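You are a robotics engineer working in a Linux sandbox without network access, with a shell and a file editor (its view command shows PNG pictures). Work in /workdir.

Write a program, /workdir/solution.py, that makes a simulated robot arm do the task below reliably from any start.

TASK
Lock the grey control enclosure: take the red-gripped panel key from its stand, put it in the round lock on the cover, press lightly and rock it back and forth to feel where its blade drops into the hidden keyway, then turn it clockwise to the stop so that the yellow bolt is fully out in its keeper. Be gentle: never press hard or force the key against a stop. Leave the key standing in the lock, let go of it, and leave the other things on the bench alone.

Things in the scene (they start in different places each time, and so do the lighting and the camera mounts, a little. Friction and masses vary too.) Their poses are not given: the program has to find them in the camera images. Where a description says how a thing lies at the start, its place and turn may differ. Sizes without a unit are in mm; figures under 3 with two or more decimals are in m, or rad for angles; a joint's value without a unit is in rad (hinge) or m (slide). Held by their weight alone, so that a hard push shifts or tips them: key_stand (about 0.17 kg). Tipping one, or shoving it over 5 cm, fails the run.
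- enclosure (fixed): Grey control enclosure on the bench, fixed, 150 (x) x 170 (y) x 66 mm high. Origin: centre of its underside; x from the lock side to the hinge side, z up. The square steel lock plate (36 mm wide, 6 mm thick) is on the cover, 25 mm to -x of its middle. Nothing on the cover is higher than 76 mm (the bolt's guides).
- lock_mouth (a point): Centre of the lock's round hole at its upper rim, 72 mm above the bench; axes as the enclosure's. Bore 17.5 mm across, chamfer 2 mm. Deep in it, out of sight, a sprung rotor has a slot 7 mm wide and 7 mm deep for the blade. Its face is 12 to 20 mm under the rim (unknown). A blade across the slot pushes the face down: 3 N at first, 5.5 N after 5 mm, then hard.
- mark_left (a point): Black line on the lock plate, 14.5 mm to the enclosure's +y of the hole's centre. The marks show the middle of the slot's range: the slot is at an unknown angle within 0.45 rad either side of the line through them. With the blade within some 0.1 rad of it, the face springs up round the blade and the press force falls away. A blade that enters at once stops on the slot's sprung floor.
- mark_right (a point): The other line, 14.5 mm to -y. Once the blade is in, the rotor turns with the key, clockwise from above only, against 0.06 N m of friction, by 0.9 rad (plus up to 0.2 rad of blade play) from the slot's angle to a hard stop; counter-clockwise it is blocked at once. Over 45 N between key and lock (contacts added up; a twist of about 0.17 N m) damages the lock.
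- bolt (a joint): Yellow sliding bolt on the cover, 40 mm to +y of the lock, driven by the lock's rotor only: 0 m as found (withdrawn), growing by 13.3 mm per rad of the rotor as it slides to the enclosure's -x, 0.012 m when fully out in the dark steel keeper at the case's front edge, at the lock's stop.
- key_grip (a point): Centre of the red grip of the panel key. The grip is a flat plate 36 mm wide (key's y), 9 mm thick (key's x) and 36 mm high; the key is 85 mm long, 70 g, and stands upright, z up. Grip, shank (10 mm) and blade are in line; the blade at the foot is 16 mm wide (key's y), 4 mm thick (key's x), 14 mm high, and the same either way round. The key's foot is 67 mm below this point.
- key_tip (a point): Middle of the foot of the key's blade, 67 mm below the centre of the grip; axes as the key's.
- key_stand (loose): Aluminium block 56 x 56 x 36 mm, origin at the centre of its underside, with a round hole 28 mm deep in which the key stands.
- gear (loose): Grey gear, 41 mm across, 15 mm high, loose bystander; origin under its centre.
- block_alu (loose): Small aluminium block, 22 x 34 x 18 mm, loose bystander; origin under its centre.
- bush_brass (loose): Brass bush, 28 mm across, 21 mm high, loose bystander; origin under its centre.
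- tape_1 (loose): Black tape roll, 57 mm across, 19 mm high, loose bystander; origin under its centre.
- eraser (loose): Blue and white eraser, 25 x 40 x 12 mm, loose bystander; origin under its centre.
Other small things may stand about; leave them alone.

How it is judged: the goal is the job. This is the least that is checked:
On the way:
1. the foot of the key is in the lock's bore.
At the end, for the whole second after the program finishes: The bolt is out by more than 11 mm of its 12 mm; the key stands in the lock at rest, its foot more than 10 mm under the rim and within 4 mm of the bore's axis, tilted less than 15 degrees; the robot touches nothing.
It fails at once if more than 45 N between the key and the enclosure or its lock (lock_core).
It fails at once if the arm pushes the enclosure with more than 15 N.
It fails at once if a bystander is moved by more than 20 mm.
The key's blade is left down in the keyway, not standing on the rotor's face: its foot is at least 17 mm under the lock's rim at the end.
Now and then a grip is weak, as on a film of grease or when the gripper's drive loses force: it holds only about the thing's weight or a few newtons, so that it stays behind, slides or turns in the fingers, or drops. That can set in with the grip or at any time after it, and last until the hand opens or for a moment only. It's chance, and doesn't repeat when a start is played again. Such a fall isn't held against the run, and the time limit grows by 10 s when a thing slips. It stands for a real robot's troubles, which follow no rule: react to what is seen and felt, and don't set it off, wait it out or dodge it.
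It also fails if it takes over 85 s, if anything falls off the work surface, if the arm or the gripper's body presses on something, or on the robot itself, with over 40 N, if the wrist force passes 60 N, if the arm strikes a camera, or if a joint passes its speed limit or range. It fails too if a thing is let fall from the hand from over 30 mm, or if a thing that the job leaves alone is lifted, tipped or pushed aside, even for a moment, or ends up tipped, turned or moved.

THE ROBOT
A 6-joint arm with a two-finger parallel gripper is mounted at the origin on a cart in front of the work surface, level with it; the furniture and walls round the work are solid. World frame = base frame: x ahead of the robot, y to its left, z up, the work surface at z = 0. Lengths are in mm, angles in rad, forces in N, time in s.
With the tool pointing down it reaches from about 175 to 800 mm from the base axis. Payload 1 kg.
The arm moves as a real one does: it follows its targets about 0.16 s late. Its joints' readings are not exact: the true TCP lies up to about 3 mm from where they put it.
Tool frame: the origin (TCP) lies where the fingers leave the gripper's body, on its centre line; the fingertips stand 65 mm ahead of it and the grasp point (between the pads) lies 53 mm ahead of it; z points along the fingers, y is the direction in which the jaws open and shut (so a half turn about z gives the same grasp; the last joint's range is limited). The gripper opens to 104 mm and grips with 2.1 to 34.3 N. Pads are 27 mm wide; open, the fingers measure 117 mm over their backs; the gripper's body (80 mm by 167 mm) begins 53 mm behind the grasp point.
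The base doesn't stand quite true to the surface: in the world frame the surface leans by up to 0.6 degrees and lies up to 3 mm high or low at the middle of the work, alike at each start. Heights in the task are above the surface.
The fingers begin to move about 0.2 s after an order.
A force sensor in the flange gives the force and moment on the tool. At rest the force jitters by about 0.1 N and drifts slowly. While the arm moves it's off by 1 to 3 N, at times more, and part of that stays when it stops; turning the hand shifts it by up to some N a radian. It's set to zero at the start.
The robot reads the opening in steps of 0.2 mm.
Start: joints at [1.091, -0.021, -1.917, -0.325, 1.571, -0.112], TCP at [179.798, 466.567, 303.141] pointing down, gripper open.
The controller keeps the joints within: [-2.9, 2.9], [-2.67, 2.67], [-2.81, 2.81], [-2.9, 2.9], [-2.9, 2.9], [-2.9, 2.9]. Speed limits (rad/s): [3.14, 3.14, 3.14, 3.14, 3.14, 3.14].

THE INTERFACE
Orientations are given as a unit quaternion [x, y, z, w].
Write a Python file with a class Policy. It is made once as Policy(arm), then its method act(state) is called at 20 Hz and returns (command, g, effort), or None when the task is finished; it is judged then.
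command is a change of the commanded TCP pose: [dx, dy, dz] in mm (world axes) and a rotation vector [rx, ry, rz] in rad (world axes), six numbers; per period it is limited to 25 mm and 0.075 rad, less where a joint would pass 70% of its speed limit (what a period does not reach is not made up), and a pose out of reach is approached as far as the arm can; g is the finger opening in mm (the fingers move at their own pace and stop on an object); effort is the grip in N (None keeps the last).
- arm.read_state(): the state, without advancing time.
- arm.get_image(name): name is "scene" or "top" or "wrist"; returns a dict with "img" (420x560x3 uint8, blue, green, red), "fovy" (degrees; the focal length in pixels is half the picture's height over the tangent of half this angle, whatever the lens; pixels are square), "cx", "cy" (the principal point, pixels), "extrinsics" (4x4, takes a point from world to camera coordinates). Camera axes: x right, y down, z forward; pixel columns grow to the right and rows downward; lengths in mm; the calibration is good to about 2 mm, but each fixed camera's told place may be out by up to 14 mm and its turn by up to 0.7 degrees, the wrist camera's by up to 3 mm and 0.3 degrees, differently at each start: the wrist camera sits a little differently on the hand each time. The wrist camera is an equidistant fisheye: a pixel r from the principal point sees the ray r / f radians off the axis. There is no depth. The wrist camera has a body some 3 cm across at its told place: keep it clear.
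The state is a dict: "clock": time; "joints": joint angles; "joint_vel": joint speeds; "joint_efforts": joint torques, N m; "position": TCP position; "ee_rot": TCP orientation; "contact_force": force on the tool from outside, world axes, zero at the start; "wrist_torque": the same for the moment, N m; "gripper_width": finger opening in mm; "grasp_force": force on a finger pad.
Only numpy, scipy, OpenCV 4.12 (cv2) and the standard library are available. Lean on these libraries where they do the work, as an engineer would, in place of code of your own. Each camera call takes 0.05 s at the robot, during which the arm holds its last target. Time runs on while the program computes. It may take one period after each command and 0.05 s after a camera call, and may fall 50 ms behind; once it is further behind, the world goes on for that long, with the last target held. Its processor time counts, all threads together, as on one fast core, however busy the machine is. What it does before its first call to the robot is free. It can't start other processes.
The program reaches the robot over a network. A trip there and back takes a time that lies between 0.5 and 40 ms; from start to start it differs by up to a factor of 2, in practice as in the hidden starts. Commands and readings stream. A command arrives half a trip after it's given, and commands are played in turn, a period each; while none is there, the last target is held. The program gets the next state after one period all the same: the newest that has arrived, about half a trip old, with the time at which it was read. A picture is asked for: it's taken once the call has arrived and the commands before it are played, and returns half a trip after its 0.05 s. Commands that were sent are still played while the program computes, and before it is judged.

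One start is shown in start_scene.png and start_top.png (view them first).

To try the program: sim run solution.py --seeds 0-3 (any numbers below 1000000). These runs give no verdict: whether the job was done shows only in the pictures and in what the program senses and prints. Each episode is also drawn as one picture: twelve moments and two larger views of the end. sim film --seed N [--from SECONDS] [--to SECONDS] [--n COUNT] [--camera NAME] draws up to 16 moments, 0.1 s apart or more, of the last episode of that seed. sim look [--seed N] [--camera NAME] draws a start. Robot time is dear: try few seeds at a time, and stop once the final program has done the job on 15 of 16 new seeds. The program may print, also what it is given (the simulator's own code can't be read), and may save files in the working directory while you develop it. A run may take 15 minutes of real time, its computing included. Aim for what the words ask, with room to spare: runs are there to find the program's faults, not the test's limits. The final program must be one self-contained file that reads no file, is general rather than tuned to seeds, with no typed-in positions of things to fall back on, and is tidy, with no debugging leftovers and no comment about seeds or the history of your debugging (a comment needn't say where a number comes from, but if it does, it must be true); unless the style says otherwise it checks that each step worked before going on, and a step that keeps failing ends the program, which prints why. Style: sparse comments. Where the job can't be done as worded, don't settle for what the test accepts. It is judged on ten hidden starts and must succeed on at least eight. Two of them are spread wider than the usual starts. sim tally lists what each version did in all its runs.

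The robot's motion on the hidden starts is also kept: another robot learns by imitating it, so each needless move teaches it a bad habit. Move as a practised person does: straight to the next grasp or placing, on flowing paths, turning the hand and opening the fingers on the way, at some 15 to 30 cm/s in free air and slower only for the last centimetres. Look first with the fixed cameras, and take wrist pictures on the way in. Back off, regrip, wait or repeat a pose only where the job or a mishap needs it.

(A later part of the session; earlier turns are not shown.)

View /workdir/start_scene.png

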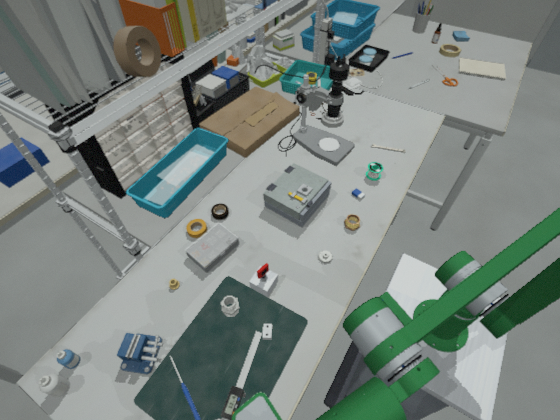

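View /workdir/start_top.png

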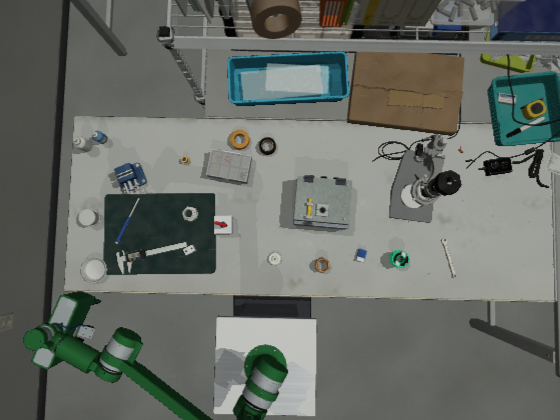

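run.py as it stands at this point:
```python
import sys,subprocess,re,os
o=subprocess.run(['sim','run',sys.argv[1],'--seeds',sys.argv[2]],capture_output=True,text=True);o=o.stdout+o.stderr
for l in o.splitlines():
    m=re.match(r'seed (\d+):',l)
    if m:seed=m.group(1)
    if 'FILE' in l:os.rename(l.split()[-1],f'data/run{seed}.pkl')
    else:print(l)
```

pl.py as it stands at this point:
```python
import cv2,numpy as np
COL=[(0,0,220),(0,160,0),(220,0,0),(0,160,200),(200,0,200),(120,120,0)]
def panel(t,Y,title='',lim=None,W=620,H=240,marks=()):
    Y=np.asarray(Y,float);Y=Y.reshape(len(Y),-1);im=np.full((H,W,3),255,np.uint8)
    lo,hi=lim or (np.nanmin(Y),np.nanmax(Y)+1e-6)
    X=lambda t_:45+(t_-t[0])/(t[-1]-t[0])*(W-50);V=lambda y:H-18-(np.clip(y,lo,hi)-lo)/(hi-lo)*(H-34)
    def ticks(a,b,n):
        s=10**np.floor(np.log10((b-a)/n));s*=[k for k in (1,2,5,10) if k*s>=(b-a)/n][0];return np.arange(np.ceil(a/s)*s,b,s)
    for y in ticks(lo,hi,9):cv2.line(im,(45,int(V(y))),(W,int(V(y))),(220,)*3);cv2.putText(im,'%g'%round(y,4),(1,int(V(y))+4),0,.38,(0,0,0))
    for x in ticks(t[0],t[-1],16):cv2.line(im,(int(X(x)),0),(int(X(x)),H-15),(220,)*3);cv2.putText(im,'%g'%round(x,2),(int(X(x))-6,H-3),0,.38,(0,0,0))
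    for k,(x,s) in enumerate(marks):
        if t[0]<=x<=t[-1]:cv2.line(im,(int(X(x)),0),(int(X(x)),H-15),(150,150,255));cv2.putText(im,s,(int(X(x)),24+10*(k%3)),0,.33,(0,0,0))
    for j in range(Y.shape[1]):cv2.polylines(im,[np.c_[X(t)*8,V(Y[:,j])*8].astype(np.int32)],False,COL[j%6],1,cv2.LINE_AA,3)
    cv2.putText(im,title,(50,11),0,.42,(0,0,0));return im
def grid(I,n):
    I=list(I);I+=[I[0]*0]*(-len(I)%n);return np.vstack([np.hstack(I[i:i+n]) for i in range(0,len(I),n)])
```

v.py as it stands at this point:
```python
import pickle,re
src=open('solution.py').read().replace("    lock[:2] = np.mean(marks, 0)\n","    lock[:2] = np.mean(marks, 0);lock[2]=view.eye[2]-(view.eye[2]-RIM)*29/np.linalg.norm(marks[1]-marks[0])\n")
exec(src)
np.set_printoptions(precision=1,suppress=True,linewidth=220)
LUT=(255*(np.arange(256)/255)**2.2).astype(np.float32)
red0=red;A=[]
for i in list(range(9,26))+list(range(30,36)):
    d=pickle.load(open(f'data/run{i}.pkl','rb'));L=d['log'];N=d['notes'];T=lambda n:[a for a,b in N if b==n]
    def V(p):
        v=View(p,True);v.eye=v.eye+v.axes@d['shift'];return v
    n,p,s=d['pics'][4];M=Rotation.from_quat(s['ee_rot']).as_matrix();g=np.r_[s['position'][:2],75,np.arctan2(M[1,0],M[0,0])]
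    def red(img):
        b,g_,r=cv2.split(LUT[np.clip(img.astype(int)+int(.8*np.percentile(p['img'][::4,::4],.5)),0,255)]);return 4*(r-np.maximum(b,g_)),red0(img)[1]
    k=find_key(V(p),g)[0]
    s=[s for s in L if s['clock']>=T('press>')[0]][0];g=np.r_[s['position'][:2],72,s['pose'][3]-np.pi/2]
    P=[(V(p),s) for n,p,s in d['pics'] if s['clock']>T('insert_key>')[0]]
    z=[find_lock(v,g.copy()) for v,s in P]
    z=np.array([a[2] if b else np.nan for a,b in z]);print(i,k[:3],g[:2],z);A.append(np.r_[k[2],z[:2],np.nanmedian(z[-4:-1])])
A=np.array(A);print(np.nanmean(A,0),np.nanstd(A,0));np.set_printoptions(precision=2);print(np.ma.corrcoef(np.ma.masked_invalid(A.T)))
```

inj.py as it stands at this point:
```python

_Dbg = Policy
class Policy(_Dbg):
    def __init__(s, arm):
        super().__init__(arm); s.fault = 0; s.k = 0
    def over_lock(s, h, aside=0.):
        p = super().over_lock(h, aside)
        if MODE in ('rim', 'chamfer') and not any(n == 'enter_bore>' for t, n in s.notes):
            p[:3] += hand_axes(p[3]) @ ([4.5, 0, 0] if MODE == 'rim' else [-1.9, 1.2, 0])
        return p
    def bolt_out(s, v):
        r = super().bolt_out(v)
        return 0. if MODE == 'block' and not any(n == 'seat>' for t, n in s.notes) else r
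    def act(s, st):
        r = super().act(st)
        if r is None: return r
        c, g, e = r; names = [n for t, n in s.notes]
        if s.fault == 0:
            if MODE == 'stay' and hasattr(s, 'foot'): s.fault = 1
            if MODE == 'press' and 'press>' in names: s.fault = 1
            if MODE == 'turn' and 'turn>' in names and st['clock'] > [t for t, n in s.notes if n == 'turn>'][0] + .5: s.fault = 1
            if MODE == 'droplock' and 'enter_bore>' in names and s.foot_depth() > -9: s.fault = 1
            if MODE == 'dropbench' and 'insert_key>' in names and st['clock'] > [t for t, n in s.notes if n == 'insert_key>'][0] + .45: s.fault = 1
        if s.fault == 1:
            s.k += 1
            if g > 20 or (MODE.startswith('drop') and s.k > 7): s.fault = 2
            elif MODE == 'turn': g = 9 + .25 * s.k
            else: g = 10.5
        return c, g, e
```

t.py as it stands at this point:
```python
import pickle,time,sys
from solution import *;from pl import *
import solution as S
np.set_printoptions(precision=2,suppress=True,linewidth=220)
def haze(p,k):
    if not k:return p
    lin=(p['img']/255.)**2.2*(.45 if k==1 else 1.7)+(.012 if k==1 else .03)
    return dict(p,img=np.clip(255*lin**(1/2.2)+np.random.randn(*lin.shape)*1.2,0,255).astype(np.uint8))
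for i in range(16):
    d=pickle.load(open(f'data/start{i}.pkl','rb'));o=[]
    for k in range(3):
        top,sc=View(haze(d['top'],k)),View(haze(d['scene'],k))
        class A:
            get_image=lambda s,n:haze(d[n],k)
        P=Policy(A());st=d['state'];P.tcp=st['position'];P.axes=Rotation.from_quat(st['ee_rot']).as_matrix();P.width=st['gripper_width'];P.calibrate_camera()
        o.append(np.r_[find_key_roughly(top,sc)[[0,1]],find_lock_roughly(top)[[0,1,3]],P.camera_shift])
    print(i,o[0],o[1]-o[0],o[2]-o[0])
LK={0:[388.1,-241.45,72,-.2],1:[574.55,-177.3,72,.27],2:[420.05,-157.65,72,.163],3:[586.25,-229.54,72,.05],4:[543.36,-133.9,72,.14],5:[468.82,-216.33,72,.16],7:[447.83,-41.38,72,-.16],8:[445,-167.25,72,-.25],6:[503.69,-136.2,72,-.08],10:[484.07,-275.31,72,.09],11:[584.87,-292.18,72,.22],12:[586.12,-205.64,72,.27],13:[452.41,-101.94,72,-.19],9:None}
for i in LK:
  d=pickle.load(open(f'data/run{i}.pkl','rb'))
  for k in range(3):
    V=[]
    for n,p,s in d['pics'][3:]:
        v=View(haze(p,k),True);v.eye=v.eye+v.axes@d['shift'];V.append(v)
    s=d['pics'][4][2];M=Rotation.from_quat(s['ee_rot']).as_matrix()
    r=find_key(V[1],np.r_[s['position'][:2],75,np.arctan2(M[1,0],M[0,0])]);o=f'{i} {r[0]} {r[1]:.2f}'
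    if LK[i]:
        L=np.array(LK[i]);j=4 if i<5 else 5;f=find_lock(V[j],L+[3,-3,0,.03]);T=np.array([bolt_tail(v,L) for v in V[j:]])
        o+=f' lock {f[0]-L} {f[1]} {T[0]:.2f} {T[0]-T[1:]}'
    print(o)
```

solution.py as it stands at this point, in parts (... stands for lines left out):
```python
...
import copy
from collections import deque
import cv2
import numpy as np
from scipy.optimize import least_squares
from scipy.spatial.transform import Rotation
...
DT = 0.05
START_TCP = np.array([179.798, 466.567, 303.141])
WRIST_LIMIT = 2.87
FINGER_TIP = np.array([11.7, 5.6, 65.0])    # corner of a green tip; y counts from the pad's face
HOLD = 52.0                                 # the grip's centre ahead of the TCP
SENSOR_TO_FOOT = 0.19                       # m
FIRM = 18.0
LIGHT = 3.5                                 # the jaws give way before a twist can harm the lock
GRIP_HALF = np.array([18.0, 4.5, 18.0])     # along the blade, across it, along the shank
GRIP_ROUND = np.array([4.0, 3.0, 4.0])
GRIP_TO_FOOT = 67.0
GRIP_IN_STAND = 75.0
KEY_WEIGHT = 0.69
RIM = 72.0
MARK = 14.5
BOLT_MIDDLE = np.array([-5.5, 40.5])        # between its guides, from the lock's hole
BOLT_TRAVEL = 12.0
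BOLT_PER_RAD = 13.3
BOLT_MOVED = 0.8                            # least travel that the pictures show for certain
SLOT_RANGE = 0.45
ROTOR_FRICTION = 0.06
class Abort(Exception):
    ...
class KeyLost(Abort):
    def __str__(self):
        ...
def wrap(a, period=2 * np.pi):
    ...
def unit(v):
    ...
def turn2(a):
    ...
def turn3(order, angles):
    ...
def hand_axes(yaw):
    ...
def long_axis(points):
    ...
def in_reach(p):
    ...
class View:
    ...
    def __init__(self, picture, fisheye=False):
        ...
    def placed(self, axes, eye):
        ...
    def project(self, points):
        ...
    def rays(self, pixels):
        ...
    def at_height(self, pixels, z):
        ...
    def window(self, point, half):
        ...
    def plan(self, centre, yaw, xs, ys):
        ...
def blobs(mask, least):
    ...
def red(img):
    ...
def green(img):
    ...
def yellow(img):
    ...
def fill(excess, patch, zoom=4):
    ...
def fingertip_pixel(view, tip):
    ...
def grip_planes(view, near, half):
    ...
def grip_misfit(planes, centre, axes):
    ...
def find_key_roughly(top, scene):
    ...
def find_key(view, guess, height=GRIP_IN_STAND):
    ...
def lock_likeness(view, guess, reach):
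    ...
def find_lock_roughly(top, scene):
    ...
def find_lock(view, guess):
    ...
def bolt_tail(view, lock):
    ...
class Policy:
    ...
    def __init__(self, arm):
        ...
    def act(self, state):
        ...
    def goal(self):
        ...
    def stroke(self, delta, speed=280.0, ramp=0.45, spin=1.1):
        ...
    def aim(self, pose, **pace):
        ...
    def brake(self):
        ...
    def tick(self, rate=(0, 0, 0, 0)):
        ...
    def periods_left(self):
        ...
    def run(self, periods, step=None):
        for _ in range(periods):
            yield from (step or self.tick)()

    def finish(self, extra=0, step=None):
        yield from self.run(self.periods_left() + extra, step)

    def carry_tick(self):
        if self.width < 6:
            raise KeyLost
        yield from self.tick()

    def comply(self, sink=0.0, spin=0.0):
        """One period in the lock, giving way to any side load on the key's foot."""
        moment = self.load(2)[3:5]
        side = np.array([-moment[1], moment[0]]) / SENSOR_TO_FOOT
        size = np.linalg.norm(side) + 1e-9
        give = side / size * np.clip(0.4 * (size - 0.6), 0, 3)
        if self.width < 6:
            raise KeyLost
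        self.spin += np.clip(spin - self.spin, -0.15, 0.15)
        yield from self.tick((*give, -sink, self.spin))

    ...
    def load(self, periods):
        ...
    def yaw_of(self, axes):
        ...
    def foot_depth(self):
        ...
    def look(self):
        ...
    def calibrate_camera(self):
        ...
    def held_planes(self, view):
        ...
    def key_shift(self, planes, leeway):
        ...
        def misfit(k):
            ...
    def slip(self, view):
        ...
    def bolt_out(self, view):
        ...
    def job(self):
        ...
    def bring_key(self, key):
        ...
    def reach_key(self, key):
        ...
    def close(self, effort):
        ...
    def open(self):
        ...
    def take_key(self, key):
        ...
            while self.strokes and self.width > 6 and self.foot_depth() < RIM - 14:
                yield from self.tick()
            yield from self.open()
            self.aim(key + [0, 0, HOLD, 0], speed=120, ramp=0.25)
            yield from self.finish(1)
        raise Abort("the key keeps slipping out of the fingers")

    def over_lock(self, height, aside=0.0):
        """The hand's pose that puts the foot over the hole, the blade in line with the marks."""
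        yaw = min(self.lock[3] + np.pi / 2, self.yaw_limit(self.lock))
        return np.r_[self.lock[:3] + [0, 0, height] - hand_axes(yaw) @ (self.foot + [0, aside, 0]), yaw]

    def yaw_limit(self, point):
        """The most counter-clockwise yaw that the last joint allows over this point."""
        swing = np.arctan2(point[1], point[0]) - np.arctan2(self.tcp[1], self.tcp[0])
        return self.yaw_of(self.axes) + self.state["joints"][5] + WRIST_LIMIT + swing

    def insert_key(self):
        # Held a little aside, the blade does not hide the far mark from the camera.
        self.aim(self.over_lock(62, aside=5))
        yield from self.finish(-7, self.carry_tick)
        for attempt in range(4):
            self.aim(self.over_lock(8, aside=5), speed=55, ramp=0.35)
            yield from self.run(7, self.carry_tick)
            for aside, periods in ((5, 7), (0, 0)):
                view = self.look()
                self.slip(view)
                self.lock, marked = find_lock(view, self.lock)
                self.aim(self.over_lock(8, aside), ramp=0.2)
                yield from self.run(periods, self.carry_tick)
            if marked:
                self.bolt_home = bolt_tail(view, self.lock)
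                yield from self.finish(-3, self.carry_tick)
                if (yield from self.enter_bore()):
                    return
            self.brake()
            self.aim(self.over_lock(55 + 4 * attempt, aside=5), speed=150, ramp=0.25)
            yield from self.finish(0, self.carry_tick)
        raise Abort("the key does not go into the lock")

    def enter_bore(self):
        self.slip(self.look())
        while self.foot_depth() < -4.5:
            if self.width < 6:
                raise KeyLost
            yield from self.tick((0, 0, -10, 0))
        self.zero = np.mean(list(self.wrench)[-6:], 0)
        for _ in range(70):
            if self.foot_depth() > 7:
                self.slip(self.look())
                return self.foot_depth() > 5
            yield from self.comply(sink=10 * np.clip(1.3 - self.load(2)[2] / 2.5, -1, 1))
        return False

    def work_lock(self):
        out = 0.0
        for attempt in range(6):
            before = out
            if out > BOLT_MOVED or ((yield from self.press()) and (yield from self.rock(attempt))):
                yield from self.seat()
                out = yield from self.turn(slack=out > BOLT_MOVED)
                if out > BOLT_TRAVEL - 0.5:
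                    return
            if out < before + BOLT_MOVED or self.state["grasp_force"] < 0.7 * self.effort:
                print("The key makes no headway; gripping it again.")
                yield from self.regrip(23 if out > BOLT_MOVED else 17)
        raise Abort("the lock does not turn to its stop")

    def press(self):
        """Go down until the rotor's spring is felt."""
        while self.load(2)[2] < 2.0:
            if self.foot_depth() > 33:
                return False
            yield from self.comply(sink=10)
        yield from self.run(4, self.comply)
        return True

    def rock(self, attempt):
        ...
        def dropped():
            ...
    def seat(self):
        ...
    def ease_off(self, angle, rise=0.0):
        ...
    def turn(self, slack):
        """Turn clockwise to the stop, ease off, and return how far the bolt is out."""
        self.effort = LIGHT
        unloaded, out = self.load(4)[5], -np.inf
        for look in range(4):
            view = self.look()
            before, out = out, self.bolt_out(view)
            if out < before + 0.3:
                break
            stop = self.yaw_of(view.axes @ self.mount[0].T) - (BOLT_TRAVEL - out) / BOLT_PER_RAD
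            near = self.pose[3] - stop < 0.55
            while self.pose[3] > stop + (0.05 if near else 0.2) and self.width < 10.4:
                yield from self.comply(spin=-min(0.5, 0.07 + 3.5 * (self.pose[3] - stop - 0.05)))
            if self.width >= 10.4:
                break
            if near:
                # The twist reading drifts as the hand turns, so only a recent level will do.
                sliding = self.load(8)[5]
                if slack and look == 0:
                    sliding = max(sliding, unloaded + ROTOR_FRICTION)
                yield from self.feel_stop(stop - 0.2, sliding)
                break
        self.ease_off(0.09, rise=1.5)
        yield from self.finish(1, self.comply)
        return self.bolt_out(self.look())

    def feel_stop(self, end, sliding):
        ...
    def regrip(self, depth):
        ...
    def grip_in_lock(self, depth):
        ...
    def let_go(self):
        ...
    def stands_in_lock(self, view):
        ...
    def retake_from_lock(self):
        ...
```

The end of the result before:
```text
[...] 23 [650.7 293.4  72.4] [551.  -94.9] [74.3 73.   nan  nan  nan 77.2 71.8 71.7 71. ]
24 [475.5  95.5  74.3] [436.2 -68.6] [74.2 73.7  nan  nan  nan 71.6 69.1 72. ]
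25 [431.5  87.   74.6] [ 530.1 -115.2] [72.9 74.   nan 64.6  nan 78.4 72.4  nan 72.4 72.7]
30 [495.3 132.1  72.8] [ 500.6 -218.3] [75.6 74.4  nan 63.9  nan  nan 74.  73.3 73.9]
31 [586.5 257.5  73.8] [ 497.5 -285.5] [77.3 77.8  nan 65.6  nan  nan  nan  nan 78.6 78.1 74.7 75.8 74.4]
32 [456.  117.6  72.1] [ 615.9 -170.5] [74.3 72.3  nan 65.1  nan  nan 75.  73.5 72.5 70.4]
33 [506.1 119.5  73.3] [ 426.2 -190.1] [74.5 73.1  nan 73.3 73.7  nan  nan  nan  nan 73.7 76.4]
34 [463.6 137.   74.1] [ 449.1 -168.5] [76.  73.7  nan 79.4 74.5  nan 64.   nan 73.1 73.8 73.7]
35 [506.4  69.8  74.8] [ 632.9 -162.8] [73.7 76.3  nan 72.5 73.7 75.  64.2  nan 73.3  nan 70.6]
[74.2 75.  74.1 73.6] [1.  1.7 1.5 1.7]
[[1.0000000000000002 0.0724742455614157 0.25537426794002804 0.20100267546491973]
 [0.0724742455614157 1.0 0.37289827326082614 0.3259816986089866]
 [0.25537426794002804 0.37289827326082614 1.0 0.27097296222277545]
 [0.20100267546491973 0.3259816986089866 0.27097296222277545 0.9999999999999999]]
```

```bash
cd /workdir; python3 - <<'E'
s=open('solution.py').read()
def rep(a,b):
    global s
    assert s.count(a)==1,a
    s=s.replace(a,b)
def cut(a,b,new):
    global s
    i=s.index(a);j=s.index(b,i) if b else len(s);s=s[:i]+new+s[j:]
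cut("    def over_lock","    def yaw_limit",'''    def over_lock(self, height, aside=0.0, along=0.0):
        """The hand's pose that puts the foot over the hole, the blade in line with the marks."""
        yaw = min(self.lock[3] + np.pi / 2, self.yaw_limit(self.lock))
        return np.r_[self.lock[:3] + [0, 0, height] - hand_axes(yaw) @ (self.foot + [along, aside, 0]), yaw]

''')
cut("    def insert_key","    def work_lock",'''    def insert_key(self):
        # Held a little aside, the blade does not hide the far mark from the camera.
        self.aim(self.over_lock(62, aside=5))
        yield from self.finish(-7, self.carry)
        for attempt, along in enumerate((0, 0, 2, -2, 0)):
            if attempt:
                print("The key did not go in; lifting it for another look.")
                self.brake()
                self.aim(self.over_lock(54 + 4 * attempt, aside=5), speed=150, ramp=0.25)
                yield from self.finish(0, self.carry)
            self.aim(self.over_lock(8, aside=5), speed=55, ramp=0.35)
            for aside in (5, 0):
                yield from self.run(7, self.carry)
                view = self.look()
                self.slip(view)
                self.lock, marked = find_lock(view, self.lock)
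                self.aim(self.over_lock(8, aside, along), ramp=0.2)
            if marked:
                self.bolt_home = bolt_tail(view, self.lock)
                yield from self.finish(-3, self.carry)
                if (yield from self.enter_bore()):
                    return
        raise Abort("the key does not go into the lock")

    def enter_bore(self):
        self.slip(self.look())
        while self.foot_depth() < -4.5:
            yield from self.carry((0, 0, -10, 0))
        self.zero = np.mean(list(self.wrench)[-6:], 0)
        stalled = 0
        while self.foot_depth() < 7:
            push = self.load(2)[2]
            stalled += push > 2.0
            if stalled > 35:
                return False
            yield from self.comply(sink=10 * np.clip(1.3 - push / 2.5, -1, 1))
        self.slip(self.look())
        return self.foot_depth() > 5

''')
rep('''    def carry_tick(self):
        if self.width < 6:
            raise KeyLost
        yield from self.tick()
''','''    def carry(self, rate=(0, 0, 0, 0)):
        if self.width < 6:
            raise KeyLost
        yield from self.tick(rate)
''')
rep('''        if self.width < 6:
            raise KeyLost
        self.spin +=''','''        self.spin +=''')
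rep("self.tick((*give","self.carry((*give")
rep("self.foot_depth() > 33","self.foot_depth() > 35")
rep("self.feel_stop(stop - 0.2, sliding)","self.feel_stop(stop - (0.45 if slack else 0.2), sliding)")
open('solution.py','w').write(s)
s=open('inj.py').read().replace("aside=0.):","aside=0.,along=0.):").replace("(h, aside)","(h, aside, along)").replace("'enter_bore>' in names and s.foot_depth() > -9","hasattr(s,'bolt_home') and s.foot_depth() > -26").replace("s.k > 7","s.k > 6")
open('inj.py','w').write(s)
E
cat solution.py | sed -n '255,$p'; awk 'length>112' solution.py
m=droplock; (cat solution.py dbg.py; echo "MODE='$m'"; cat inj.py) > inj_$m.py;  python3 run.py inj_$m.py 37-38 | grep -v -e '= True' | cut -c1-150
```

```text
    return max(found, key=lambda f: f[0])[1]


def find_lock(view, guess):
    """The lock's pose from its bolt, refined by the two marks; also whether those were seen."""
    span = np.arange(-60.0, 60.0)
    img, grid = view.plan(np.r_[guess[:2] + turn2(guess[3]) @ [5, 40], RIM], guess[3], span, span)
    parts = [grid[p[:, 1], p[:, 0]] for p in blobs(yellow(img)[1], 40)[:2]]
    if not parts or not 220 < len(parts[0]) < 450:
        return guess, False
    yaw = guess[3] + wrap(long_axis(np.vstack(parts)) - guess[3], np.pi)
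    lock = np.r_[parts[0].mean(0) - turn2(yaw) @ BOLT_MIDDLE, RIM, yaw]

    step = 0.25
    img, grid = view.plan(lock, yaw, np.arange(-5, 5, step), np.arange(-20, 20, step))
    grey = img.max(2).astype(np.float32) + 1
    dark = 1 - grey / cv2.morphologyEx(grey, cv2.MORPH_CLOSE, np.ones((1, 13), np.uint8))
    line = cv2.blur(dark, (3, 19))
    gap = int(2 * MARK / step)
    _, score, _, (col, row) = cv2.minMaxLoc(np.minimum(line[:-gap], line[gap:])[14:-14, 12:-12])
    if score < 0.25:
        return lock, False
    marks = []
    for r in (row + 14, row + 14 + gap):
        area = np.s_[r - 14:r + 15, col + 7:col + 18]
        weight = np.clip(dark[area] / line[r, col + 12] - 0.35, 0, 0.4)
        marks.append(np.average(grid[area].reshape(-1, 2), 0, weight.ravel()))
    if abs(np.linalg.norm(marks[1] - marks[0]) - 2 * MARK) > 1.2:
        return lock, False
    lock[:2] = np.mean(marks, 0)
    return lock, True


def bolt_tail(view, lock):
    """Distance from the front of the bolt's rear guide to the bolt's rear end."""
    img, corner = view.window(np.r_[lock[:2] + turn2(lock[3]) @ [20, 40], RIM], 36)
    excess, mask = yellow(img)
    if mask.sum() < 50:
        raise Abort("the bolt cannot be seen")
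    pixels = fill(excess, np.argwhere(mask)[:, ::-1]) + corner
    guide, upper, lower = [(view.at_height(pixels, z)[:, :2] - lock[:2]) @ turn2(lock[3])
                           for z in (RIM + 4, RIM, RIM - 3)]
    along_axis = np.abs(upper[:, 1] - 40) < 2.5
    ahead = np.maximum(guide, upper)[along_axis & (upper[:, 0] < 14), 0]
    behind = np.minimum(upper, lower)[along_axis & (upper[:, 0] > 14) & (upper[:, 0] < 40), 0]
    if min(len(ahead), len(behind)) < 30:
        raise Abort("the bolt cannot be seen")
    return np.sort(behind)[-30] - np.sort(ahead)[-30]


class Policy:
    """The job is a generator that yields one command a period."""

    def __init__(self, arm):
        self.arm = arm
        self.script = self.job()
        self.strokes = []
        self.spin = 0.0
        self.opening, self.effort = 104.0, FIRM
        self.wrench = deque(maxlen=20)
        self.zero = np.zeros(6)
        self.camera_shift = np.zeros(3)

    def act(self, state):
        self.state = state
        self.tcp = np.asarray(state["position"])
        self.axes = Rotation.from_quat(state["ee_rot"]).as_matrix()
        self.width = state["gripper_width"]
        self.wrench.append(np.r_[state["contact_force"], state["wrist_torque"]])
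        try:
            return next(self.script, None)
        except Abort as why:
            print("Stopped:", why)
            return None

    # Motion: the commanded (x, y, z, yaw) is a sum of overlapping smooth strokes.

    def goal(self):
        return self.pose + sum((sum(s) for s in self.strokes), np.zeros(4))

    def stroke(self, delta, speed=280.0, ramp=0.45, spin=1.1):
        cruise = max(np.linalg.norm(delta[:3]) / speed, abs(delta[3]) / spin, ramp)
        shares = np.convolve(np.ones(round(cruise / DT)), np.hanning(round(ramp / DT) + 2)[1:-1])
        self.strokes.append(deque(np.outer(shares / shares.sum(), delta)))

    def aim(self, pose, **pace):
        self.stroke(pose - self.goal(), **pace)

    def brake(self):
        step = sum((s[0] for s in self.strokes), np.zeros(4))
        self.strokes = [deque(np.outer([0.7, 0.4, 0.15], step))]

    def tick(self, rate=(0, 0, 0, 0)):
        step = DT * np.array(rate, float) + sum((s.popleft() for s in self.strokes), np.zeros(4))
        self.strokes = [s for s in self.strokes if s]
        self.pose = self.pose + step
        yield np.r_[step[:3], 0, 0, step[3]], self.opening, self.effort

    def periods_left(self):
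        return max([len(s) for s in self.strokes], default=0)

    def run(self, periods, step=None):
        for _ in range(periods):
            yield from (step or self.tick)()

    def finish(self, extra=0, step=None):
        yield from self.run(self.periods_left() + extra, step)

    def carry(self, rate=(0, 0, 0, 0)):
        if self.width < 6:
            raise KeyLost
        yield from self.tick(rate)

    def comply(self, sink=0.0, spin=0.0):
        """One period in the lock, giving way to any side load on the key's foot."""
        moment = self.load(2)[3:5]
        side = np.array([-moment[1], moment[0]]) / SENSOR_TO_FOOT
        size = np.linalg.norm(side) + 1e-9
        give = side / size * np.clip(0.4 * (size - 0.6), 0, 3)
        self.spin += np.clip(spin - self.spin, -0.15, 0.15)
        yield from self.carry((*give, -sink, self.spin))

    # Sensing

    def load(self, periods):
        return np.mean(list(self.wrench)[-periods:], 0) - self.zero

    def yaw_of(self, axes):
        return self.pose[3] + wrap(np.arctan2(axes[1, 0], axes[0, 0]) - self.pose[3])

    def foot_depth(self):
        return RIM - (self.tcp + self.axes @ self.foot)[2]

    def look(self):
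        view = View(self.arm.get_image("wrist"), fisheye=True)
        return view.placed(view.axes, view.eye + view.axes @ self.camera_shift)

    def calibrate_camera(self):
        """Find where the wrist camera really sits from how it sees the open fingertips."""
        view = self.look()
        view = view.placed(self.axes.T @ view.axes, (view.eye - self.tcp) @ self.axes)
        tips = (FINGER_TIP + [0, self.width / 2, 0]) * [[1, 1, 1], [1, -1, 1]]
        seen = np.array([fingertip_pixel(view, tip) for tip in tips])
        shift = least_squares(lambda s: np.r_[np.ravel(view.project(tips - s) - seen) / 0.4, s / 2],
                              np.zeros(3), method="lm").x
        self.camera_shift = shift @ view.axes
        self.mount = view.axes, view.eye + shift

    def held_planes(self, view):
        """The part of the held grip's silhouette that no finger hides, in the tool frame."""
        planes = grip_planes(view.placed(*self.mount), np.array([0, 0, HOLD]), 90)
        if planes is None:
            raise KeyLost
        return planes[21:43]

    def key_shift(self, planes, leeway):
        """Shift of the foot along the tool's x and z since the key was gripped.

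        leeway: how much x, y, z and pitch are expected to change."""
        centre = self.gripped_foot - [0, 0, GRIP_TO_FOOT]
        before = grip_misfit(self.gripped_planes, centre, np.eye(3))

        def misfit(k):
            now = grip_misfit(planes, centre + k[:3], turn3("y", k[3]))
            return np.r_[(now - before) / 0.25, k / leeway]

        x, _, z, pitch = least_squares(misfit, np.zeros(4), method="lm").x
        return x + GRIP_TO_FOOT * pitch, z

    def slip(self, view):
        """How far the hanging key has slid in the fingers; self.foot follows it."""
        x, z = self.key_shift(self.held_planes(view), [0.25, 0.25, 50, 0.015])
        self.foot = self.gripped_foot + [x if abs(x) > 1.2 else 0, 0, z]
        return z

    def bolt_out(self, view):
        return self.bolt_home - bolt_tail(view, self.lock)

    # The job

    def job(self):
        self.pose = np.r_[START_TCP, np.arctan2(self.axes[1, 0], self.axes[0, 0])]
        top, scene = View(self.arm.get_image("top")), View(self.arm.get_image("scene"))
        self.calibrate_camera()
        rough, self.lock = find_key_roughly(top, scene), find_lock_roughly(top, scene)
        along_marks = self.lock[3] + np.pi / 2
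        rough[3] = along_marks + wrap(rough[3] - along_marks, np.pi)
        if rough[3] > self.yaw_limit(rough) - 0.15:
            rough[3] -= np.pi
        key = yield from self.reach_key(rough)
        self.lock[:2] += key[:2] - rough[:2]    # both share the top camera's error
        yield from self.bring_key(key)
        yield from self.work_lock()
        yield from self.let_go()

    def bring_key(self, key):
        for _ in range(3):
            try:
                yield from self.take_key(key)
                yield from self.insert_key()
                return
            except KeyLost:
                print("The key fell from the hand; looking for it.")
            self.brake()
            self.opening = 80.0
            if np.linalg.norm(self.tcp[:2] - self.lock[:2]) < np.linalg.norm(self.tcp[:2] - key[:2]):
                yield from self.retake_from_lock()
                return
            key = yield from self.reach_key(key)
        raise Abort("the key keeps falling from the hand")

    def reach_key(self, key):
        above = np.array([0, 0, HOLD, 0])
        self.aim(key + [0, 0, 165, 0])
        yield from self.finish(-8)
        self.aim(key + above, speed=115, ramp=0.4)
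        yield from self.run(7)
        for opening, periods in ((56.0, 9), (26.0, 0)):
            found = find_key(self.look(), key)
            if found is None:
                raise Abort("the wrist camera shows no key at the stand")
            key, misfit = found
            self.aim(key + above, ramp=0.25)
            self.opening = opening
            yield from self.run(periods)
        if misfit > 1.0:
            raise Abort("the key does not stand upright in its stand")
        yield from self.finish()
        return key

    def close(self, effort):
        self.opening, self.effort = 0.0, effort
        for _ in range(20):
            before = self.width
            yield from self.tick()
            if before < 13 and abs(self.width - before) < 0.3:
                break
        if not 7.5 < self.width < 13:
            raise KeyLost

    def open(self):
        self.opening = 28.0
        for _ in range(20):
            yield from self.tick()
            if self.width > 22:
                return
        raise Abort("the fingers do not open")

    def take_key(self, key):
        for attempt in range(5):
            yield from self.close(FIRM)
            planes = self.held_planes(self.look())
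            foot = (key[:3] - self.tcp) @ self.axes * [1, 0, 1] + [0, 0, GRIP_TO_FOOT]
            if attempt > 0:
                foot[0] = self.gripped_foot[0] + self.key_shift(planes, [3, 0.25, 0.3, 0.005])[0]
            self.foot, self.gripped_foot, self.gripped_planes = foot, foot, planes
            self.stroke(np.array([0, 0, 115.0, 0]), speed=190, ramp=0.35)
            yield from self.run(8)
            slid = self.slip(self.look()) if self.width > 6 else 0.0
            if self.width > 6 and slid < 1.5 and self.state["grasp_force"] > 0.3 * FIRM:
                return
            print("The grip is not holding; putting the key down and gripping it again.")
            self.brake()
            self.aim(key + [0, 0, HOLD + slid, 0], speed=150, ramp=0.2)
            while self.strokes and self.width > 6 and self.foot_depth() < RIM - 14:
                yield from self.tick()
            yield from self.open()
            self.aim(key + [0, 0, HOLD, 0], speed=120, ramp=0.25)
            yield from self.finish(1)
        raise Abort("the key keeps slipping out of the fingers")

    def over_lock(self, height, aside=0.0, along=0.0):
        """The hand's pose that puts the foot over the hole, the blade in line with the marks."""
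        yaw = min(self.lock[3] + np.pi / 2, self.yaw_limit(self.lock))
        return np.r_[self.lock[:3] + [0, 0, height] - hand_axes(yaw) @ (self.foot + [along, aside, 0]), yaw]

    def yaw_limit(self, point):
        """The most counter-clockwise yaw that the last joint allows over this point."""
        swing = np.arctan2(point[1], point[0]) - np.arctan2(self.tcp[1], self.tcp[0])
        return self.yaw_of(self.axes) + self.state["joints"][5] + WRIST_LIMIT + swing

    def insert_key(self):
        # Held a little aside, the blade does not hide the far mark from the camera.
        self.aim(self.over_lock(62, aside=5))
        yield from self.finish(-7, self.carry)
        for attempt, along in enumerate((0, 0, 2, -2, 0)):
            if attempt:
                print("The key did not go in; lifting it for another look.")
                self.brake()
                self.aim(self.over_lock(54 + 4 * attempt, aside=5), speed=150, ramp=0.25)
                yield from self.finish(0, self.carry)
            self.aim(self.over_lock(8, aside=5), speed=55, ramp=0.35)
            for aside in (5, 0):
                yield from self.run(7, self.carry)
                view = self.look()
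                self.slip(view)
                self.lock, marked = find_lock(view, self.lock)
                self.aim(self.over_lock(8, aside, along), ramp=0.2)
            if marked:
                self.bolt_home = bolt_tail(view, self.lock)
                yield from self.finish(-3, self.carry)
                if (yield from self.enter_bore()):
                    return
        raise Abort("the key does not go into the lock")

    def enter_bore(self):
        self.slip(self.look())
        while self.foot_depth() < -4.5:
            yield from self.carry((0, 0, -10, 0))
        self.zero = np.mean(list(self.wrench)[-6:], 0)
        stalled = 0
        while self.foot_depth() < 7:
            push = self.load(2)[2]
            stalled += push > 2.0
            if stalled > 35:
                return False
            yield from self.comply(sink=10 * np.clip(1.3 - push / 2.5, -1, 1))
        self.slip(self.look())
        return self.foot_depth() > 5

    def work_lock(self):
        out = 0.0
        for attempt in range(6):
            before = out
            if out > BOLT_MOVED or ((yield from self.press()) and (yield from self.rock(attempt))):
                yield from self.seat()
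                out = yield from self.turn(slack=out > BOLT_MOVED)
                if out > BOLT_TRAVEL - 0.5:
                    return
            if out < before + BOLT_MOVED or self.state["grasp_force"] < 0.7 * self.effort:
                print("The key makes no headway; gripping it again.")
                yield from self.regrip(23 if out > BOLT_MOVED else 17)
        raise Abort("the lock does not turn to its stop")

    def press(self):
        """Go down until the rotor's spring is felt."""
        while self.load(2)[2] < 2.0:
            if self.foot_depth() > 35:
                return False
            yield from self.comply(sink=10)
        yield from self.run(4, self.comply)
        return True

    def rock(self, attempt):
        """Rock until the blade is in the slot. Clockwise comes first: no stop is near that way."""
        middle = self.lock[3] + np.pi / 2
        pressed = self.load(3)[2]

        def dropped():
            nonlocal pressed
            pressed = max(pressed, self.load(8)[2])
            return self.load(3)[2] < 0.45 * pressed

        for beyond in (0.1, 0.35) if attempt else (0.1,):
            while self.pose[3] > middle - SLOT_RANGE - beyond:
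                if dropped():
                    return True
                yield from self.comply(spin=-0.4)
            # A blade that entered at once gives no drop, but by now it has moved the bolt.
            for periods in (0, 4):
                yield from self.run(periods, self.comply)
                if dropped() or self.bolt_out(self.look()) > BOLT_MOVED:
                    return True
        self.effort = LIGHT * (1.15 + 0.15 * attempt)
        while self.pose[3] < min(middle + SLOT_RANGE, self.yaw_limit(self.tcp)):
            if dropped():
                return True
            if self.load(3)[5] < self.load(14)[5] - 0.045 or self.width > 9.6:
                self.ease_off(-0.15)
                return True
            yield from self.comply(spin=0.55 if self.pose[3] < middle - 0.15 else 0.35)
        yield from self.run(5, self.comply)
        return dropped()

    def seat(self):
        """Lower the blade until it rests lightly on the slot's floor."""
        for _ in range(22):
            if self.load(2)[2] > 2.0:
                self.stroke(np.array([0, 0, 1.5, 0]), ramp=0.15)
                return
            yield from self.comply(sink=8, spin=np.clip(self.spin, -0.25, 0))

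    def ease_off(self, angle, rise=0.0):
        self.spin = 0.0
        self.stroke(np.array([0, 0, rise, angle]), ramp=DT, spin=0.6)

    def turn(self, slack):
        """Turn clockwise to the stop, ease off, and return how far the bolt is out."""
        self.effort = LIGHT
        unloaded, out = self.load(4)[5], -np.inf
        for look in range(4):
            view = self.look()
            before, out = out, self.bolt_out(view)
            if out < before + 0.3:
                break
            stop = self.yaw_of(view.axes @ self.mount[0].T) - (BOLT_TRAVEL - out) / BOLT_PER_RAD
            near = self.pose[3] - stop < 0.55
            while self.pose[3] > stop + (0.05 if near else 0.2) and self.width < 10.4:
                yield from self.comply(spin=-min(0.5, 0.07 + 3.5 * (self.pose[3] - stop - 0.05)))
            if self.width >= 10.4:
                break
            if near:
                # The twist reading drifts as the hand turns, so only a recent level will do.
                sliding = self.load(8)[5]
                if slack and look == 0:
                    sliding = max(sliding, unloaded + ROTOR_FRICTION)
                yield from self.feel_stop(stop - (0.45 if slack else 0.2), sliding)
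                break
        self.ease_off(0.09, rise=1.5)
        yield from self.finish(1, self.comply)
        return self.bolt_out(self.look())

    def feel_stop(self, end, sliding):
        width = self.width
        while self.pose[3] > end and self.load(3)[5] < sliding + 0.027 and self.width < width + 0.5:
            yield from self.comply(spin=-0.065)

    def regrip(self, depth):
        self.stroke(np.array([0, 0, 2.5 * (self.load(3)[2] > 2.0), 0]), ramp=0.1)
        yield from self.open()
        yield from self.grip_in_lock(depth)

    def grip_in_lock(self, depth):
        """Grip the key where it stands in the bore, its foot at about this depth."""
        self.spin, self.foot = 0.0, np.array([0, 0, HOLD + GRIP_TO_FOOT])
        self.aim(np.r_[self.lock[:2], RIM - depth + self.foot[2], self.goal()[3]], speed=120, ramp=0.25)
        yield from self.finish(3)
        self.zero = np.mean(list(self.wrench)[-3:], 0) - [0, 0, KEY_WEIGHT, 0, 0, 0]
        yield from self.close(LIGHT)
        if self.width < 9.6:
            self.effort = FIRM

    def let_go(self):
        yield from self.open()
        self.stroke(np.array([0, 0, 70.0, 0]), speed=160, ramp=0.3)
        yield from self.finish(2)
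        view = self.look()
        if not self.stands_in_lock(view):
            raise Abort("the key is not seen standing in the lock")
        if self.bolt_out(view) < BOLT_TRAVEL - 1:
            raise Abort("the bolt is not seen fully out")
        print("Locked: the bolt is out and the key stands in the lock.")

    def stands_in_lock(self, view):
        guess = np.r_[self.lock[:2], RIM + GRIP_TO_FOOT - 20, self.pose[3]]
        found = find_key(view, guess, guess[2])
        return found is not None and np.linalg.norm(found[0][:2] - guess[:2]) < 18 and found[1] < 1.5

    def retake_from_lock(self):
        """After a drop: grip the key again if it has landed upright in the bore."""
        self.aim(np.r_[self.lock[:2], RIM + GRIP_TO_FOOT + HOLD + 35, self.pose[3]], ramp=0.25)
        yield from self.finish(4)
        view = self.look()
        if not self.stands_in_lock(view):
            raise Abort("the key fell from the hand and does not stand where it can be gripped")
        self.lock = find_lock(view, self.lock)[0]
        self.bolt_home = bolt_tail(view, self.lock)
        self.opening = 36.0
        yield from self.grip_in_lock(17)
    img, grid = view.plan(guess, guess[3], np.arange(-24.0 - reach, 25 + reach), np.arange(-56.0 - reach, 57 + reach))
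seed 37: ran (22.07 s)
  peaks (forces smoothed over 0.04 s; joint_speed as a share of its limit): {'wrist_N': 7.68, 'joint_speed': 0.37}
  printed:
         find_key (array([432.65,  30.18,  72.25,   0.99]), np.float64(0.24547874345745643)) eye [495.87  98.79 318.08]
         find_key (array([432.82,  30.46,  73.28,   0.99]), np.float64(0.17095288401461822)) eye [498.77  83.92 269.39]
    3.42 take_key>
    4.22 insert_key> 46.481 -0.7
         find_lock (array([ 538.09, -234.27,   72.  ,    0.12]), True) eye [ 549.26 -145.75  331.86]
         find_lock (array([ 537.95, -234.29,   72.  ,    0.12]), True) eye [ 549.4  -153.32  317.03]
    6.58 enter_bore> -16.089 -0.003
    9.49  enter_bore = False
    The key did not go in; lifting it for another look.
    10.44  slip 19.06 [  0.19   0.   138.45]
         find_lock (array([ 538.07, -234.3 ,   72.  ,    0.12]), True) eye [ 548.01 -153.24  331.11]
    10.84  slip 19.037 [  0.19   0.   138.43]
         find_lock (array([ 538.03, -234.27,   72.  ,    0.12]), True) eye [ 547.62 -153.2   322.07]
    11.25 enter_bore> -16.863 -0.003
    11.25  slip 19.02 [  0.19   0.   138.41]
    12.95  slip 18.799 [  0.19   0.   138.19]
    12.95 press> 6.789 -0.002
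    13.91 rock> 14.008 -0.002
    15.06 seat> 17.042 -0.382
    15.81 turn> 19.602 -0.592
    15.81  bolt_out 0.223 yaw -0.592 stop -1.477
    17.21  bolt_out 8.409 yaw -1.23 stop -1.5
    17.87 feel_stop> 20.472 -1.438
    19.57  bolt_out 12.371 yaw -1.509 stop -1.481
    19.57  turn = 12.371
    19.57 let_go> 19.49 -1.509
         find_key (array([ 537.04, -234.05,  117.86,    0.24]), np.float64(0.13772538947461127)) eye [ 620.92 -239.99  344.47]
    20.72  bolt_out 12.113 yaw -1.462 stop -1.453
    Locked: the bolt is out and the key stands in the lock.
seed 38: ran (16.6 s)
  peaks (forces smoothed over 0.04 s; joint_speed as a share of its limit): {'wrist_N': 3.49, 'joint_speed': 0.27}
  printed:
         find_key (array([445.48,  66.54,  73.69,   1.02]), np.float64(0.15193029146147433)) eye [505.71 148.03 316.47]
         find_key (array([445.63,  66.71,  73.73,   1.02]), np.float64(0.14099566180974996)) eye [509.03 127.13 267.89]
    3.32 take_key>
    4.12 insert_key> 46.06 -0.412
         find_lock (array([ 579.69, -216.  ,   72.  ,   -0.12]), True) eye [ 606.03 -131.42  329.79]
         find_lock (array([ 579.79, -215.92,   72.  ,   -0.12]), True) eye [ 608.47 -139.1   314.33]
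    6.58 enter_bore> -16.09 -0.002
    The key fell from the hand; looking for it.
    7.03 retake_from_lock> -6.355 -0.002
         find_key (array([ 581.55, -208.21,  107.33,    1.57]), np.float64(1.0347964784773585)) eye [ 612.77 -139.32  306.58]
         find_lock (array([ 580.02, -215.97,   72.  ,   -0.12]), False) eye [ 612.77 -139.32  306.58]
    8.94 press> 16.762 0.0
    9.34 rock> 17.686 0.0
    10.79  bolt_out 6.673 yaw -0.503 stop -0.903
    10.79 seat> 18.919 -0.503
    10.79 turn> 18.919 -0.503
    10.79  bolt_out 6.976 yaw -0.522 stop -0.9
    11.75 feel_stop> 19.243 -0.834
    14.10  bolt_out 12.623 yaw -0.949 stop -0.902
    14.10  turn = 12.623
    14.10 let_go> 16.863 -0.949
         find_key (array([ 586.56, -224.09,  108.39,    0.89]), np.float64(1.1767155852422642)) eye [ 660.01 -194.8   325.02]
    15.25  bolt_out 12.387 yaw -0.902 stop -0.873
    Locked: the bolt is out and the key stands in the lock.
seed 37 drawn, picture: /workdir/pics/film_61_37.png
seed 38 drawn, picture: /workdir/pics/film_61_38.png
2 run
```

```bash
cd /workdir; cat > endfit.py <<'E'
import pickle,sys
from solution import *;from pl import *
np.set_printoptions(precision=1,suppress=True,linewidth=220)
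I=[]
for i in sys.argv[1:]:
    d=pickle.load(open(f'data/run{i}.pkl','rb'));n,p,s=d['pics'][-1];v=View(p,True);v.eye=v.eye+v.axes@d['shift']
    t=[a for a,b in d['notes'] if b=='press>'][0];q=[s for s in d['log'] if s['clock']>=t][0]['position'];yaw=s['position']*0;M=Rotation.from_quat(s['ee_rot']).as_matrix()
    P=grip_planes(v,np.r_[q[:2],118],80);g=np.r_[q[:2],49]
    def res(x):
        A=M@turn3('xyz',x[:3]);return np.r_[grip_misfit(P,g+x[3:6]-A[:,2]*67,A)-.2,x[3:6]/[1,1,6]]
    f=min((least_squares(res,[a,0,0,0,0,0]) for a in(-.15,0,.15)),key=lambda f:f.cost);print(i,'lean',np.degrees(f.x[:2]),'depth %.1f'%(23-f.x[5]),'res %.2f'%f.fun.std())
    b=cv2.resize(cv2.convertScaleAbs(p['img'][150:300,160:310],alpha=1.4),None,fx=3,fy=3,interpolation=cv2.INTER_CUBIC);cv2.putText(b,i,(4,20),0,.7,(0,0,255),2);I.append(b)
cv2.imwrite('pics/a.png',grid(I,4))
E
python3 endfit.py 38 37 31 32 33 34 35 30 9 17 19 25
```

View /workdir/pics/a.png

```text
38 lean [8.1 1.5] depth 35.2 res 0.52
37 lean [-0.7  0.8] depth 21.4 res 0.08
31 lean [-0.9  0.3] depth 24.2 res 0.14
32 lean [-0.2 -1. ] depth 23.5 res 0.08
33 lean [-0.6  0.9] depth 26.1 res 0.11
34 lean [-1.   1.4] depth 22.7 res 0.13
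35 lean [-0.2  0.6] depth 20.4 res 0.12
30 lean [-0.2  0.9] depth 24.8 res 0.18
9 lean [-0.6  0.4] depth 22.0 res 0.12
17 lean [-0.8 -1.1] depth 20.1 res 0.10
19 lean [-0.3 -1. ] depth 21.7 res 0.10
25 lean [-0.3 -0.5] depth 18.5 res 0.16
```

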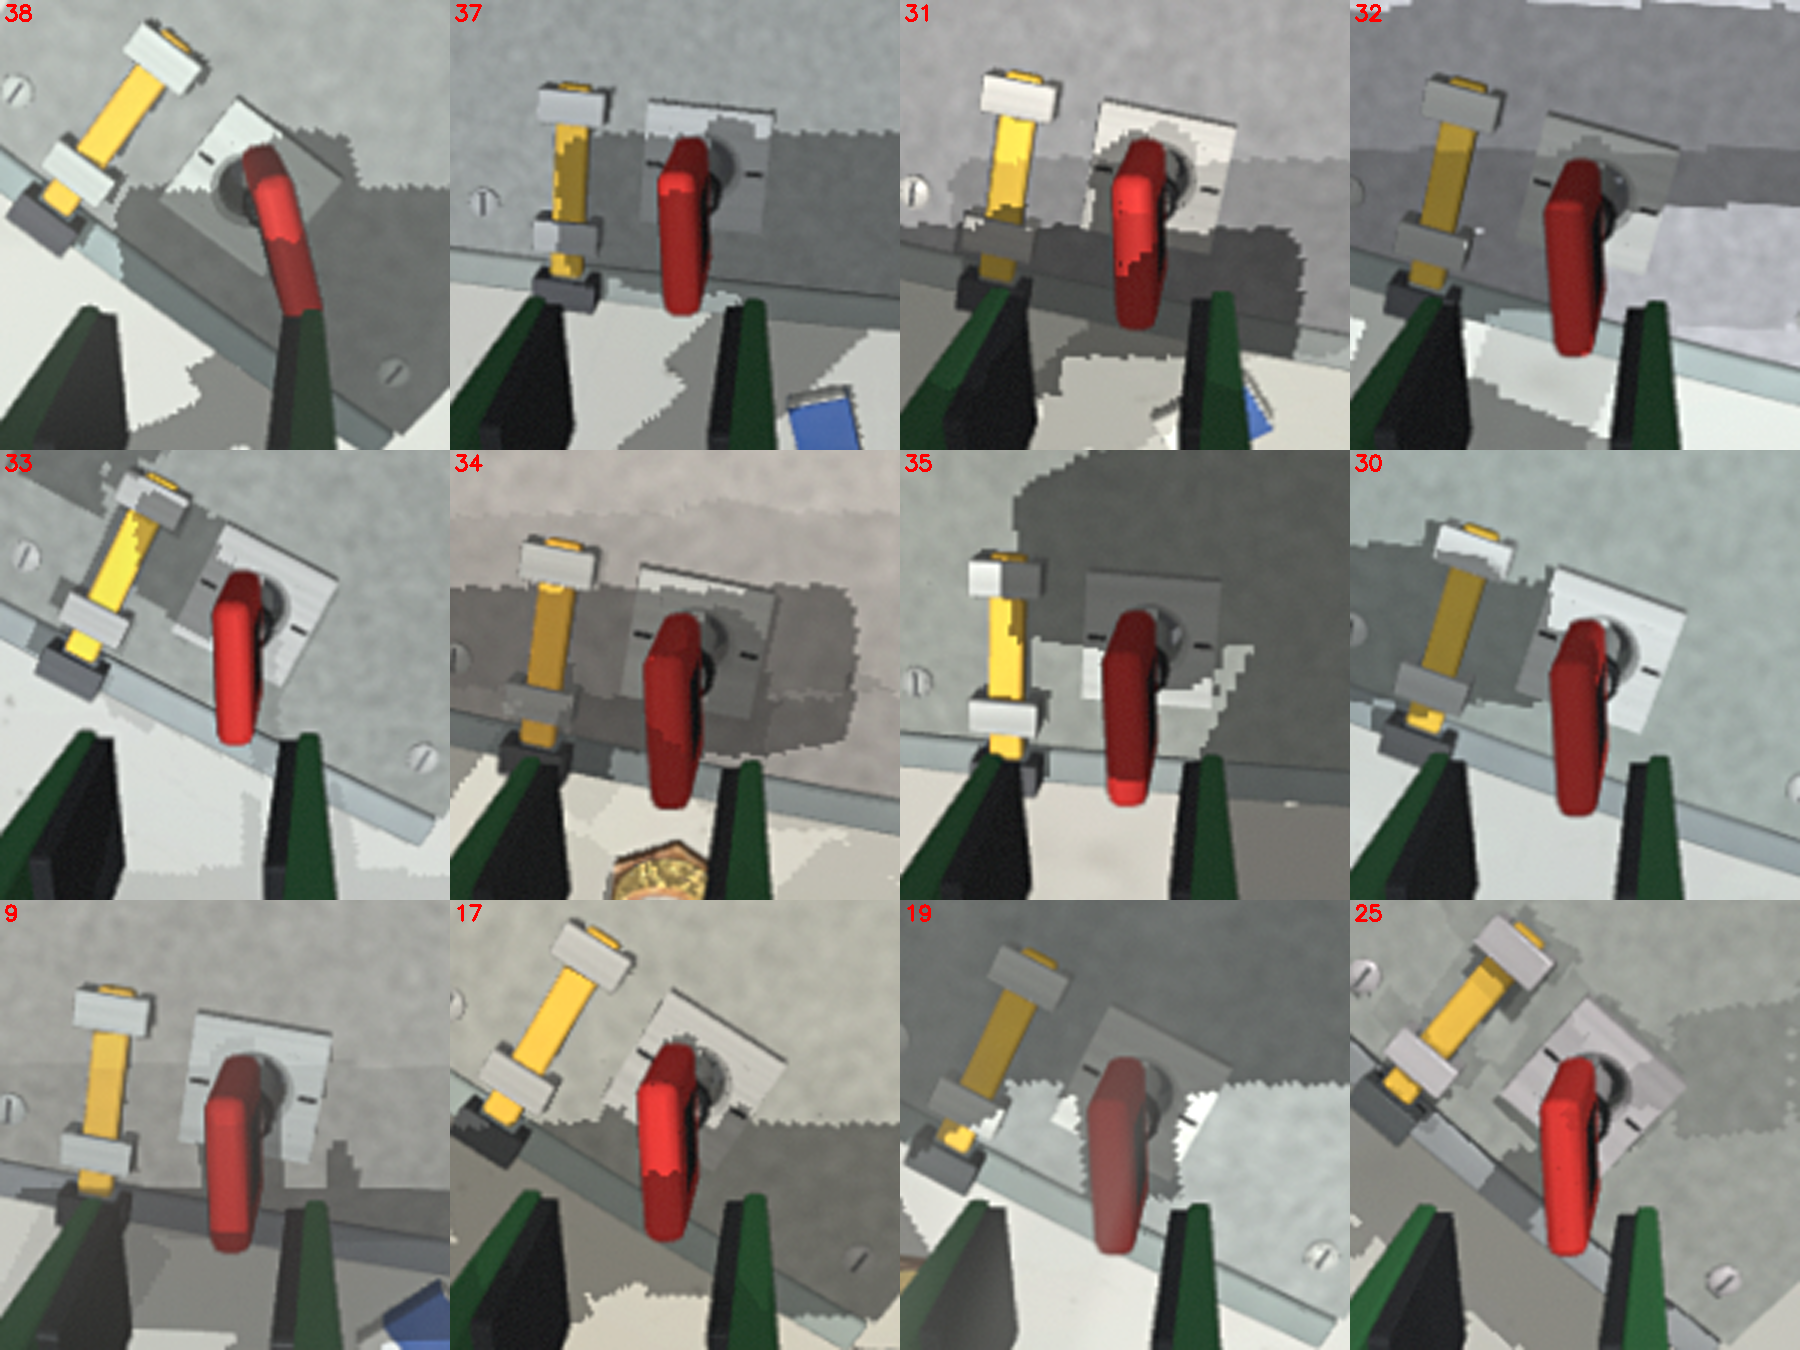

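```bash
cd /workdir; cat > v.py <<'E'
import pickle,sys
from solution import *;from pl import *
np.set_printoptions(precision=1,suppress=True,linewidth=220)
d=pickle.load(open(f'data/run38.pkl','rb'));I=[]
for n,p,s in [q for q in d['pics'] if 7.2<q[2]['clock']<8.5][:1]+d['pics'][-1:]:
    v=View(p,True);v.eye=v.eye+v.axes@d['shift'];M=Rotation.from_quat(s['ee_rot']).as_matrix();g=np.array([579.8,-215.9,52]);P=grip_planes(v,g+[0,0,67],80)
    if s['clock']>10:P=np.vstack([P[:1],P[22:]])
    def res(x):
        A=M@turn3('zyx',x[:3]);return np.r_[grip_misfit(P,g+x[3:6]-A[:,2]*67,A)-.2,x[3:6]/[3,3,3]]
    f=min((least_squares(res,[0,0,a,0,0,0]) for a in(-.15,0,.15)),key=lambda f:f.cost);print(np.degrees(f.x[:3]),f.x[3:],f.fun.std())
    I.append(cv2.resize(p['img'][150:330,140:320],None,fx=4,fy=4,interpolation=cv2.INTER_CUBIC))
cv2.imwrite('pics/a.png',grid(I,2))
E
python3 v.py
```

View /workdir/pics/a.png

```text
[ -5.5 -11.1   1.5] [ 0.  -1.3 -1.3] 0.13925493843523518
[-12.   -3.2   9.2] [ 0.1 -0.3 -0.1] 0.0981422262021573
```

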